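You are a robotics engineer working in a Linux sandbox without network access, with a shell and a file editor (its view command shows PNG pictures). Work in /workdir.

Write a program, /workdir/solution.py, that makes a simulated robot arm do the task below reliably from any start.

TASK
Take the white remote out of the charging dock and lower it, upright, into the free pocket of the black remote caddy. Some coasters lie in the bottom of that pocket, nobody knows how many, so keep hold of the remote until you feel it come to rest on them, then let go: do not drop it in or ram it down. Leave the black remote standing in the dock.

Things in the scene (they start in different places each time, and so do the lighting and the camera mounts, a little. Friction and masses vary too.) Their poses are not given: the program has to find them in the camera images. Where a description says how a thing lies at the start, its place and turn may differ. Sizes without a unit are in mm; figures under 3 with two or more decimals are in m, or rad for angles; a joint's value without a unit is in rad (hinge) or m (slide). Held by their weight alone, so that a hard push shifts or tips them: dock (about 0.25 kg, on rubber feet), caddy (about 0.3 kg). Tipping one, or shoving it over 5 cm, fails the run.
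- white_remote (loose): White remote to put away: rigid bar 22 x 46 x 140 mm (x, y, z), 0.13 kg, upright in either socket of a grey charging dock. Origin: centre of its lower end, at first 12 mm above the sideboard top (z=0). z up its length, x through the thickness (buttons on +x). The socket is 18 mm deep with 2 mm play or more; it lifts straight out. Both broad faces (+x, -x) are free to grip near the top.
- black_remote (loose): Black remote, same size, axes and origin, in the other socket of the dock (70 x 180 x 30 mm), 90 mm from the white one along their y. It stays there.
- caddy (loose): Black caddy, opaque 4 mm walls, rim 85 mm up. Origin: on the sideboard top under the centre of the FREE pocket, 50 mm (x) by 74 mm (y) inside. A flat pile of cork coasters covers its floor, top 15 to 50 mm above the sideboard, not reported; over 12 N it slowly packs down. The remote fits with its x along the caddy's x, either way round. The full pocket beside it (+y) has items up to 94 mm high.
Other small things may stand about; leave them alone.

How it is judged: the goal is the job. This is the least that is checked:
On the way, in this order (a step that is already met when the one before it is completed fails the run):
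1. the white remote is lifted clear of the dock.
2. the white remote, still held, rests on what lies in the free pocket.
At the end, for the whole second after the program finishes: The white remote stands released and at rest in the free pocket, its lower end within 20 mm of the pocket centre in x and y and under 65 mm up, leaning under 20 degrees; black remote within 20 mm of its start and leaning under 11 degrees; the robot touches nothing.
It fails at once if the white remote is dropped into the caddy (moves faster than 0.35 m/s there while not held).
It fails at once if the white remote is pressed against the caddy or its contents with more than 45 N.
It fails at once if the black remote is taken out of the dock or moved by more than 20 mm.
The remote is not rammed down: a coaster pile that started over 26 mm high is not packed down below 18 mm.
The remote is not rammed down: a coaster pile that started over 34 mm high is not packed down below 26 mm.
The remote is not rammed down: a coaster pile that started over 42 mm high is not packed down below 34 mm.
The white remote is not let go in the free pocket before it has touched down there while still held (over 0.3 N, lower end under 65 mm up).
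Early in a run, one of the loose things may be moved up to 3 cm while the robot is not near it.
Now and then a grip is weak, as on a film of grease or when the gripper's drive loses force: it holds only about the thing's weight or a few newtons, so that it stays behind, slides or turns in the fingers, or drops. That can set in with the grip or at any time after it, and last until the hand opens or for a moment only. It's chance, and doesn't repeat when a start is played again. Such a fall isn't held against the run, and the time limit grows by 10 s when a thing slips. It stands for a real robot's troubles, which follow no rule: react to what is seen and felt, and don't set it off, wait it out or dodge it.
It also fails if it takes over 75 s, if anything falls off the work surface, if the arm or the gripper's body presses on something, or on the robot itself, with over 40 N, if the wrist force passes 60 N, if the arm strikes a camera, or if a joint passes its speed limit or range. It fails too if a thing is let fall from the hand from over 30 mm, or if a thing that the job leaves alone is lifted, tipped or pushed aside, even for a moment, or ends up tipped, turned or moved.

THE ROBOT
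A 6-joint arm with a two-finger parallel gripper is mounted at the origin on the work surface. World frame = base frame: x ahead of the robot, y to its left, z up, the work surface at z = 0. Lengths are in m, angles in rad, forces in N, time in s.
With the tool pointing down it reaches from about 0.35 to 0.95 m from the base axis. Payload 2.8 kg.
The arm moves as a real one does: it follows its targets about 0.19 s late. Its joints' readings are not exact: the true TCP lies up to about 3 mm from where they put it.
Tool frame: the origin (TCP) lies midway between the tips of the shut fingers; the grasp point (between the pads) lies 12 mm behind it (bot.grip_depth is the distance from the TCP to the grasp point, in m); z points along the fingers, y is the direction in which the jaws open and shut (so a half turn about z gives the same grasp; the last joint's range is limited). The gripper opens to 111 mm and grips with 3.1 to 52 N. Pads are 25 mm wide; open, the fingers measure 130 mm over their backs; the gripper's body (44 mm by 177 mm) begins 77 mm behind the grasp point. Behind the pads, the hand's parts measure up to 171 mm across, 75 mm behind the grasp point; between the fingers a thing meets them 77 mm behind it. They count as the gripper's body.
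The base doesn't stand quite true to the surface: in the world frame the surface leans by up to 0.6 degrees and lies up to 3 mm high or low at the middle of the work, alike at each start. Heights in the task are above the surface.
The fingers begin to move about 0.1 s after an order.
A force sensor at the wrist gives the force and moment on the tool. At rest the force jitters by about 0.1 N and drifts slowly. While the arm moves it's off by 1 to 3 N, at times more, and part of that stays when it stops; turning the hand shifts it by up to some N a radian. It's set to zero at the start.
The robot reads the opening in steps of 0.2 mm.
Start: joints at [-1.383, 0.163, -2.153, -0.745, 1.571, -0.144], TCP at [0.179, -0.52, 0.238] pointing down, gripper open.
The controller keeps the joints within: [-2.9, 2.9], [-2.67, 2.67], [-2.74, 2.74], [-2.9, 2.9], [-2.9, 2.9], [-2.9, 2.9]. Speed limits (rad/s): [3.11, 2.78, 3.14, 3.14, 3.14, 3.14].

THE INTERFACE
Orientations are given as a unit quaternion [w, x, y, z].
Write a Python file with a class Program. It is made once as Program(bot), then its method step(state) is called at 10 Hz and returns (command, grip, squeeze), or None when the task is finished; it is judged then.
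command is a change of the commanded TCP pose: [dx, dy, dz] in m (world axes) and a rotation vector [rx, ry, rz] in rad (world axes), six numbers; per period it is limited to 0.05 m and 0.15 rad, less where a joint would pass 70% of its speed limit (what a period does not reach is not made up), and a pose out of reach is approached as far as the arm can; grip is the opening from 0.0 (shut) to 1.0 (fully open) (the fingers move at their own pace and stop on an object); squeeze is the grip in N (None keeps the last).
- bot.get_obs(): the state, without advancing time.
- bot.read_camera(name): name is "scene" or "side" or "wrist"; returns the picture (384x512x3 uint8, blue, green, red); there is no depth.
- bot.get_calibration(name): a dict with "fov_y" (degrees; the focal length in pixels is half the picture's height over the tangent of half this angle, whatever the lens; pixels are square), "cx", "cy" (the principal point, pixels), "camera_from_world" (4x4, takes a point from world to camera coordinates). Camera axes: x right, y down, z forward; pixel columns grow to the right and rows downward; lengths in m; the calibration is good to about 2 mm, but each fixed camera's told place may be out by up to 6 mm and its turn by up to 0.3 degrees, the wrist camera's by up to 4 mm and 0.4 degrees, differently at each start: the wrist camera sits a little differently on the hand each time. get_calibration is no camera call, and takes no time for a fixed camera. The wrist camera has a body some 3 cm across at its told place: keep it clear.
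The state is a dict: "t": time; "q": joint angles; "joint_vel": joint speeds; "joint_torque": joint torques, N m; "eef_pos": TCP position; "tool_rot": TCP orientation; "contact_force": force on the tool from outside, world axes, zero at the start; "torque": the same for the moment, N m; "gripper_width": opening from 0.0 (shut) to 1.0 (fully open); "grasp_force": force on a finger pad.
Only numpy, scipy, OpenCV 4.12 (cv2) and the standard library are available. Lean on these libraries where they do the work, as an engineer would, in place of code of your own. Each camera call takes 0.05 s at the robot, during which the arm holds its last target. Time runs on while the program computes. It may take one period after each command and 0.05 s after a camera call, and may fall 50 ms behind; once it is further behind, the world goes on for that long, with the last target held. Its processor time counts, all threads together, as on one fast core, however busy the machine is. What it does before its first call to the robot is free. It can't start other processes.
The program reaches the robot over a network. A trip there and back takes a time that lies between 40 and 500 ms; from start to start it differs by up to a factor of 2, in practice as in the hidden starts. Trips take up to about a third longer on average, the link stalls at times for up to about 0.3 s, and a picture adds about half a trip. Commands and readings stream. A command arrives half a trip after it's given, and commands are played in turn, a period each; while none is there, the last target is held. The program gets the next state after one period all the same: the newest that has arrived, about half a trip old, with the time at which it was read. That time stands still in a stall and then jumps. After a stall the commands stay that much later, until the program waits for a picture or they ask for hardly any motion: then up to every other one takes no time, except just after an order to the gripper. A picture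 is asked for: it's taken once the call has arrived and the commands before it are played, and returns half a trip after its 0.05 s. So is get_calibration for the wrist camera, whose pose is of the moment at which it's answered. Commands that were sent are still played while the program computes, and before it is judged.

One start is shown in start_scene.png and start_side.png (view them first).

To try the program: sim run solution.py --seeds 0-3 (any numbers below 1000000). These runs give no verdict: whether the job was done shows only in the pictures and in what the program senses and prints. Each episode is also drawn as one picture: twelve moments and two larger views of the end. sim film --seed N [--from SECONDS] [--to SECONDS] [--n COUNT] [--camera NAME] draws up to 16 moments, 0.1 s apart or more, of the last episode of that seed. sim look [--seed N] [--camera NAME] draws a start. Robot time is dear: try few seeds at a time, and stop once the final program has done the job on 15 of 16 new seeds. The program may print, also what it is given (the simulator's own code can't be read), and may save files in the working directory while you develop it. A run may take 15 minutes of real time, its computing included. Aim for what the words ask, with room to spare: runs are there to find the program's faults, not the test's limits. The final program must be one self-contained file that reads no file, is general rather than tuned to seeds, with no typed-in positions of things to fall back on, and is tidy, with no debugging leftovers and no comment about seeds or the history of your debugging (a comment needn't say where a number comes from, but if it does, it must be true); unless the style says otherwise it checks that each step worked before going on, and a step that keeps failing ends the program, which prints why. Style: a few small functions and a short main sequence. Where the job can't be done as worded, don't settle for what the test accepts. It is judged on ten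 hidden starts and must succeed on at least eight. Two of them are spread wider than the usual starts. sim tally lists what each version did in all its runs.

View /workdir/start_scene.png

View /workdir/start_side.png

```bash
cd /workdir; ls -la; sim --help; sim run --help; sim look --help; sim film --help; nproc; python3 -c "import cv2,scipy,numpy;print(cv2.__version__,scipy.__version__,numpy.__version__)"
```

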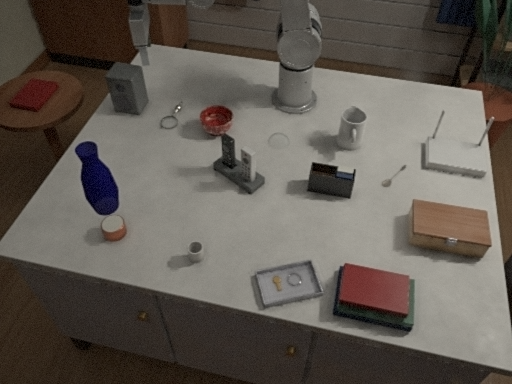

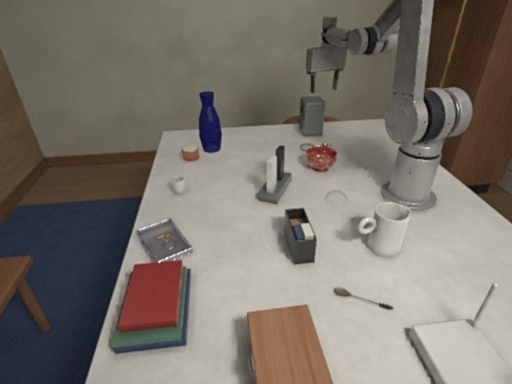

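```text
total 528
drwxr-xr-x  3 agent agent   4096 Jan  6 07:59 .
drwxr-xr-x 23 root  root    4096 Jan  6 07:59 ..
drwxr-xr-x  2 agent agent   4096 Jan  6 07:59 pics
-rw-r--r--  1 agent agent 279128 Jan  1  1970 start_scene.png
-rw-r--r--  1 agent agent 245608 Jan  1  1970 start_side.png
usage: sim [-h] {run,look,film,tally} ...

positional arguments:
  {run,look,film,tally}

options:
  -h, --help            show this help message and exit
usage: sim run [-h] [--seeds SEEDS] [--film] program

positional arguments:
  program

options:
  -h, --help     show this help message and exit
  --seeds SEEDS
  --film
usage: sim look [-h] [--seed SEED] [--camera CAMERA]

options:
  -h, --help       show this help message and exit
  --seed SEED
  --camera CAMERA
usage: sim film [-h] [--seed SEED] [--from START] [--to STOP] [--n N]
                [--camera CAMERA]

options:
  -h, --help       show this help message and exit
  --seed SEED
  --from START
  --to STOP
  --n N
  --camera CAMERA
4
4.12.0 1.16.1 2.3.5
```

```bash
cd /workdir; for s in 0 1 2 3; do sim look --seed $s; done; sim look --seed 0 --camera wrist; ls -la pics; sim tally
```

```text
picture: /workdir/pics/look_1.png
picture: /workdir/pics/look_2.png
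picture: /workdir/pics/look_3.png
picture: /workdir/pics/look_4.png
picture: /workdir/pics/look_5.png
total 1300
drwxr-xr-x 2 agent agent   4096 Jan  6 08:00 .
drwxr-xr-x 3 agent agent   4096 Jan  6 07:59 ..
-rw-r--r-- 1 agent agent 273096 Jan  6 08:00 look_1.png
-rw-r--r-- 1 agent agent 269737 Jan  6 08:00 look_2.png
-rw-r--r-- 1 agent agent 278418 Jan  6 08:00 look_3.png
-rw-r--r-- 1 agent agent 277809 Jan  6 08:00 look_4.png
-rw-r--r-- 1 agent agent 220019 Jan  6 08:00 look_5.png
no runs yet
```

```bash
cd /workdir; python3 -c "
import cv2,numpy as np
I=[cv2.imread(f'pics/look_{i}.png') for i in range(1,6)]
print([i.shape for i in I])
cv2.imwrite('m.png',cv2.resize(np.vstack([np.hstack(I[:2]),np.hstack(I[2:4])]),None,fx=1.6,fy=1.6,interpolation=cv2.INTER_CUBIC))"
```

View /workdir/m.png

View /workdir/pics/look_5.png

```text
[(384, 512, 3), (384, 512, 3), (384, 512, 3), (384, 512, 3), (384, 512, 3)]
```

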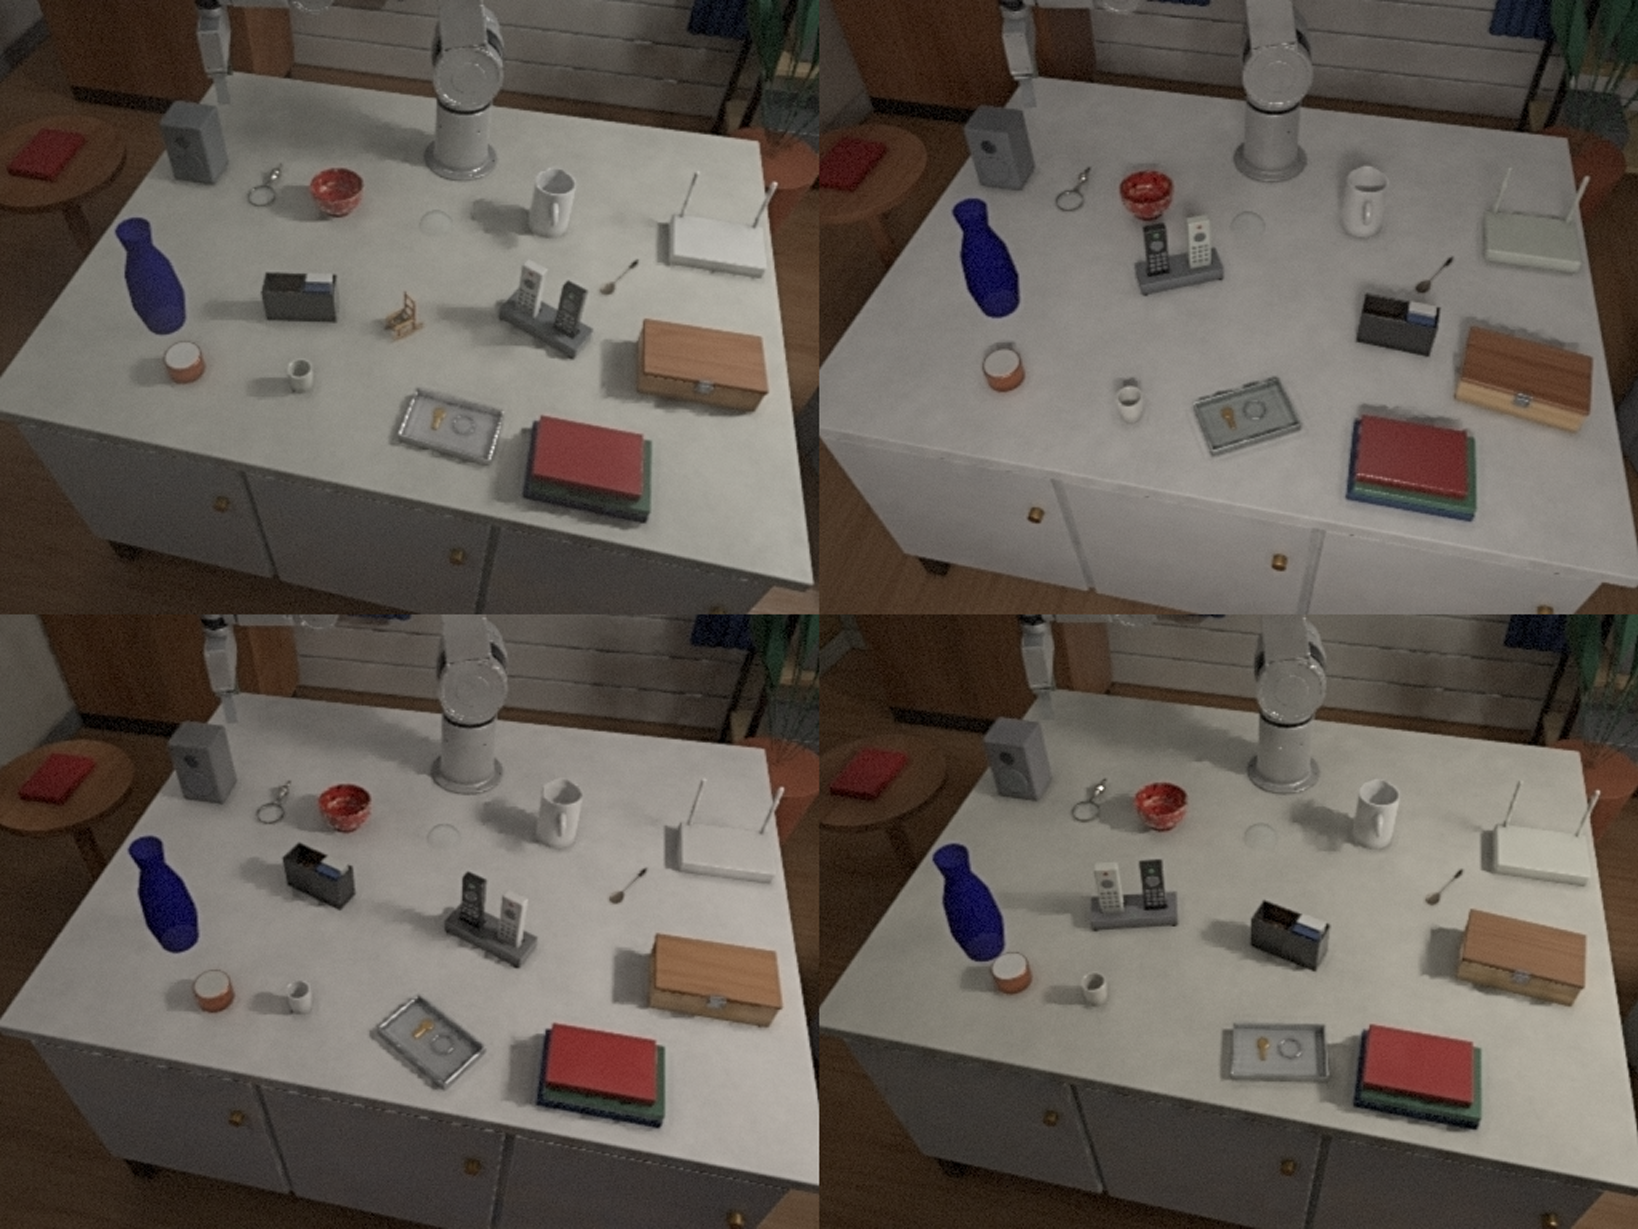

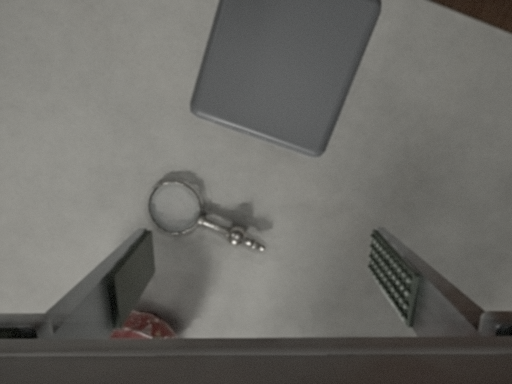

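```bash
mkdir -p /workdir/dev /workdir/data; cd /workdir; cat > dev/probe.py <<'E'
import numpy as np, cv2, pickle
from scipy.spatial.transform import Rotation as R
np.set_printoptions(precision=4,suppress=True,linewidth=150)
class Program:
    def __init__(s,bot):
        s.bot=bot; s.g=s.main(); s.rec=[]
    def step(s,st):
        s.st=st
        return next(s.g,None)
    def snap(s,names):
        for n in names:
            im=s.bot.read_camera(n); c=s.bot.get_calibration(n)
            s.rec.append((n,im,c,s.bot.get_obs()))
        pickle.dump(s.rec,open('/workdir/data/probe.pkl','wb'))
    def go(s,p,r,n):
        d=(np.array(p)-s.p)/n; w=(r*s.r.inv()).as_rotvec()/n
        for i in range(n):
            yield np.r_[d,w],1.0,None
            print(round(s.st['t'],2),np.array(s.st['eef_pos']),np.array(s.st['contact_force']))
        s.p=np.array(p); s.r=r
        for i in range(8):
            yield np.zeros(6),1.0,None
            print(round(s.st['t'],2),np.array(s.st['eef_pos']),np.array(s.st['contact_force']))
        print('err',np.array(s.st['eef_pos'])-s.p, np.array(s.st['q']))
    def main(s):
        print(s.st, s.bot.grip_depth)
        for n in ('scene','side','wrist'): print(n,s.bot.get_calibration(n))
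        s.p=np.array(s.st['eef_pos']); s.r=R.from_quat(s.st['tool_rot'],scalar_first=True)
        print(s.r.as_matrix())
        s.snap(['scene','side','wrist'])
        r0=s.r
        yield from s.go([0.25,-0.45,0.36],r0,6)
        r1=R.from_euler('z',1.24)*r0
        yield from s.go([0.5,-0.2,0.36],r1,14)
        s.snap(['scene','side','wrist'])
        yield from s.go([0.5,0.2,0.36],r1,14)
        s.snap(['scene','side','wrist'])
        print(s.r.as_matrix())
E
sim run dev/probe.py --seeds 0
```

```text
seed 0: ran (10.81 s)
  peaks (forces smoothed over 0.04 s; joint_speed as a share of its limit): {'wrist_N': 1.6, 'joint_speed': 0.21}
  printed:
    {'t': 0.0, 'q': array([-1.3834,  0.1631, -2.1538, -0.7445,  1.5708, -0.1445]), 'joint_vel': array([ 0.0016, -0.0008, -0.0031, -0.0014, -0.0027, -0.    ]), 'joint_torque': array([  0.1871, -22.8005,  16.6594,  -4.3679,   0.0109,   0.0017]), 'eef_pos': array([ 0.1791, -0.5196,  0.2379]), 'tool_rot': array([-0.0005,  0.8142, -0.5806, -0.0006]), 'contact_force': array([0., 0., 0.]), 'torque': array([-0.0001, -0.0012,  0.0007]), 'grasp_force': 0.0, 'gripper_width': 0.9998377793799567} 0.0115
    scene {'fov_y': 44.244566229415554, 'cx': 255.2216535221964, 'cy': 187.60786300303647, 'camera_from_world': array([[-0.2225,  0.9749,  0.009 ,  0.1246],
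           [ 0.7202,  0.1706, -0.6725, -0.3528],
           [-0.6572, -0.1431, -0.74  ,  1.9377],
           [ 0.    ,  0.    ,  0.    ,  1.    ]])}
    side {'fov_y': 59.81061122515992, 'cx': 259.2415956562992, 'cy': 189.90993000211054, 'camera_from_world': array([[-0.9956,  0.0903,  0.0265,  0.5414],
           [ 0.0258,  0.5324, -0.8461,  0.0316],
           [-0.0905, -0.8416, -0.5324,  1.1922],
           [ 0.    ,  0.    ,  0.    ,  1.    ]])}
    wrist {'fov_y': 59.25295856911426, 'cx': 257.12603679736446, 'cy': 191.55119314456422, 'camera_from_world': array([[-0.9457, -0.3251,  0.0022,  0.0002],
           [-0.3139,  0.9148,  0.2542,  0.4972],
           [-0.0847,  0.2397, -0.9671,  0.5449],
           [ 0.    ,  0.    ,  0.    ,  1.    ]])}
    [[ 0.3258 -0.9454 -0.0003]
     [-0.9454 -0.3258  0.0015]
     [-0.0015 -0.0002 -1.    ]]
    1.39 [ 0.1791 -0.5195  0.2379] [-0.2751 -0.0875  0.0168]
    1.48 [ 0.1791 -0.5195  0.2378] [-0.1298 -0.0235  0.0933]
    1.58 [ 0.1791 -0.5194  0.238 ] [-0.4009 -0.5078  0.5668]
    1.68 [ 0.1827 -0.5118  0.2416] [-1.1513 -0.1822 -2.1366]
    1.77 [ 0.1905 -0.5048  0.2556] [-0.8348  2.1757 -1.8292]
    1.88 [ 0.204  -0.4934  0.2809] [ 0.6295 -0.3562 -0.5956]
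    1.98 [ 0.2155 -0.483   0.3016] [-0.0366 -0.448   0.4218]
    2.08 [ 0.2259 -0.4728  0.3192] [-0.643  -0.1769 -0.3046]
    2.16 [ 0.2341 -0.4649  0.3327] [-1.1356  0.4083 -0.9906]
    2.27 [ 0.2437 -0.4563  0.3505] [0.1201 1.1641 1.805 ]
    2.35 [ 0.2468 -0.4529  0.3563] [0.2477 0.2758 0.0251]
    2.49 [ 0.2485 -0.451   0.3576] [-0.4288 -0.1249 -0.6722]
    2.59 [ 0.2491 -0.4508  0.3581] [-0.2225 -0.0298 -0.2973]
    2.68 [ 0.2495 -0.4507  0.3584] [-0.0988 -0.1009 -0.6199]
    err [-0.0005 -0.0007 -0.0016] [-1.2195 -0.0926 -2.0147 -0.3477  1.5708  0.0205]
    2.78 [ 0.2497 -0.4505  0.3593] [ 0.5182  0.0618 -1.0314]
    2.89 [ 0.2499 -0.4505  0.3602] [-0.1313 -0.4925 -0.0587]
    2.98 [ 0.2501 -0.4503  0.3604] [-0.5235 -0.6078 -0.1331]
    3.09 [ 0.2571 -0.4457  0.3625] [-0.6904  1.5567  0.146 ]
    3.17 [ 0.2679 -0.437   0.3646] [-1.4597 -0.6515 -0.9542]
    3.29 [ 0.2888 -0.4163  0.3655] [ 0.269  -0.4607 -0.5708]
    3.39 [ 0.3066 -0.3988  0.366 ] [-1.6202 -0.8306  0.6686]
    3.48 [ 0.3229 -0.3825  0.366 ] [-0.2251  1.7362 -0.8922]
    3.59 [ 0.3423 -0.3631  0.3661] [-1.1469  0.7096 -0.0584]
    3.67 [ 0.3558 -0.3496  0.366 ] [-1.1159 -0.5423 -0.6835]
    3.79 [ 0.3774 -0.3262  0.366 ] [-0.3183 -1.4921  0.455 ]
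    3.89 [ 0.3936 -0.3066  0.3654] [ 0.1607  0.0467 -1.4822]
    3.99 [ 0.4106 -0.2879  0.3647] [-0.973   1.6453  1.0344]
    4.06 [ 0.4222 -0.276   0.3645] [-0.1595 -1.0338  2.0778]
    4.19 [ 0.4455 -0.2519  0.3638] [ 0.8939 -2.277   0.3441]
    4.28 [ 0.4614 -0.2354  0.3635] [-0.571  -0.2879  0.2338]
    4.38 [ 0.4773 -0.2189  0.3632] [-2.0539  2.1043  0.1299]
    4.47 [ 0.4894 -0.2062  0.3621] [-0.0139  2.0796 -1.5802]
    4.59 [ 0.4966 -0.2006  0.3615] [ 0.009   0.0632 -0.7845]
    4.69 [ 0.4982 -0.2004  0.3615] [-1.1036 -0.5456  0.0173]
    4.79 [ 0.4989 -0.2007  0.3615] [-0.9196 -0.3686 -0.2361]
    4.89 [ 0.4993 -0.2008  0.3612] [-0.6805 -0.2211 -0.219 ]
    err [-0.0007 -0.0008  0.0012] [-0.5299 -0.0391 -1.96   -0.3502  1.5708 -0.529 ]
    6.16 [ 0.5001 -0.2004  0.3606] [-0.8068 -0.2094 -0.1016]
    6.26 [ 0.5001 -0.2004  0.3606] [-0.8749 -0.1876 -0.1309]
    6.35 [ 0.5003 -0.1999  0.3606] [-1.3966 -1.3068  0.4246]
    6.42 [ 0.5021 -0.1952  0.3607] [-1.9497 -1.4133 -0.5833]
    6.56 [ 0.504  -0.1654  0.36  ] [-3.4615 -3.1681 -0.6956]
    6.65 [ 0.5046 -0.1405  0.3616] [ 0.9547 -1.0018 -0.3952]
    6.75 [ 0.5052 -0.1124  0.363 ] [-0.4978 -1.0875  0.2575]
    6.86 [ 0.5057 -0.0815  0.3637] [ 0.485  -1.0724  1.7825]
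    6.96 [ 0.5061 -0.0528  0.364 ] [-1.444  -0.8797  0.7641]
    7.06 [ 0.5064 -0.0241  0.3642] [-1.2275 -0.6746  1.0176]
    7.16 [0.5064 0.0048 0.3643] [0.5174 2.1191 2.9632]
    7.23 [0.5057 0.0265 0.3643] [-0.6397  1.9281 -0.6691]
    7.36 [0.5027 0.0626 0.3636] [-0.1545 -0.272   0.6768]
    7.46 [0.5016 0.0912 0.3631] [-1.0644  1.8367  0.2905]
    7.53 [0.5013 0.1126 0.3628] [-0.3186  0.8676 -0.404 ]
    7.65 [0.5008 0.1458 0.3621] [-2.2487 -1.081  -0.6177]
    7.76 [0.5002 0.1757 0.3615] [-1.3408  1.7214  1.3288]
    7.83 [0.4996 0.1894 0.3601] [-0.4351  1.7558  0.0072]
    7.96 [0.4994 0.1974 0.3597] [-0.8195  0.2263 -0.3414]
    8.05 [0.4998 0.1984 0.3607] [-0.5788  0.2638 -0.4299]
    8.16 [0.5    0.1986 0.3612] [-0.6874 -0.2134 -0.0486]
    8.26 [0.5001 0.1988 0.3615] [-0.1905 -0.2725  0.0403]
    err [ 0.0001 -0.0012  0.0015] [ 0.2308 -0.0398 -1.9607 -0.3517  1.5708  0.2307]
    [[ 1.      0.001  -0.0015]
     [ 0.001  -1.      0.0002]
     [-0.0015 -0.0002 -1.    ]]
seed 0 drawn, picture: /workdir/pics/film_1_0.png
1 run
```

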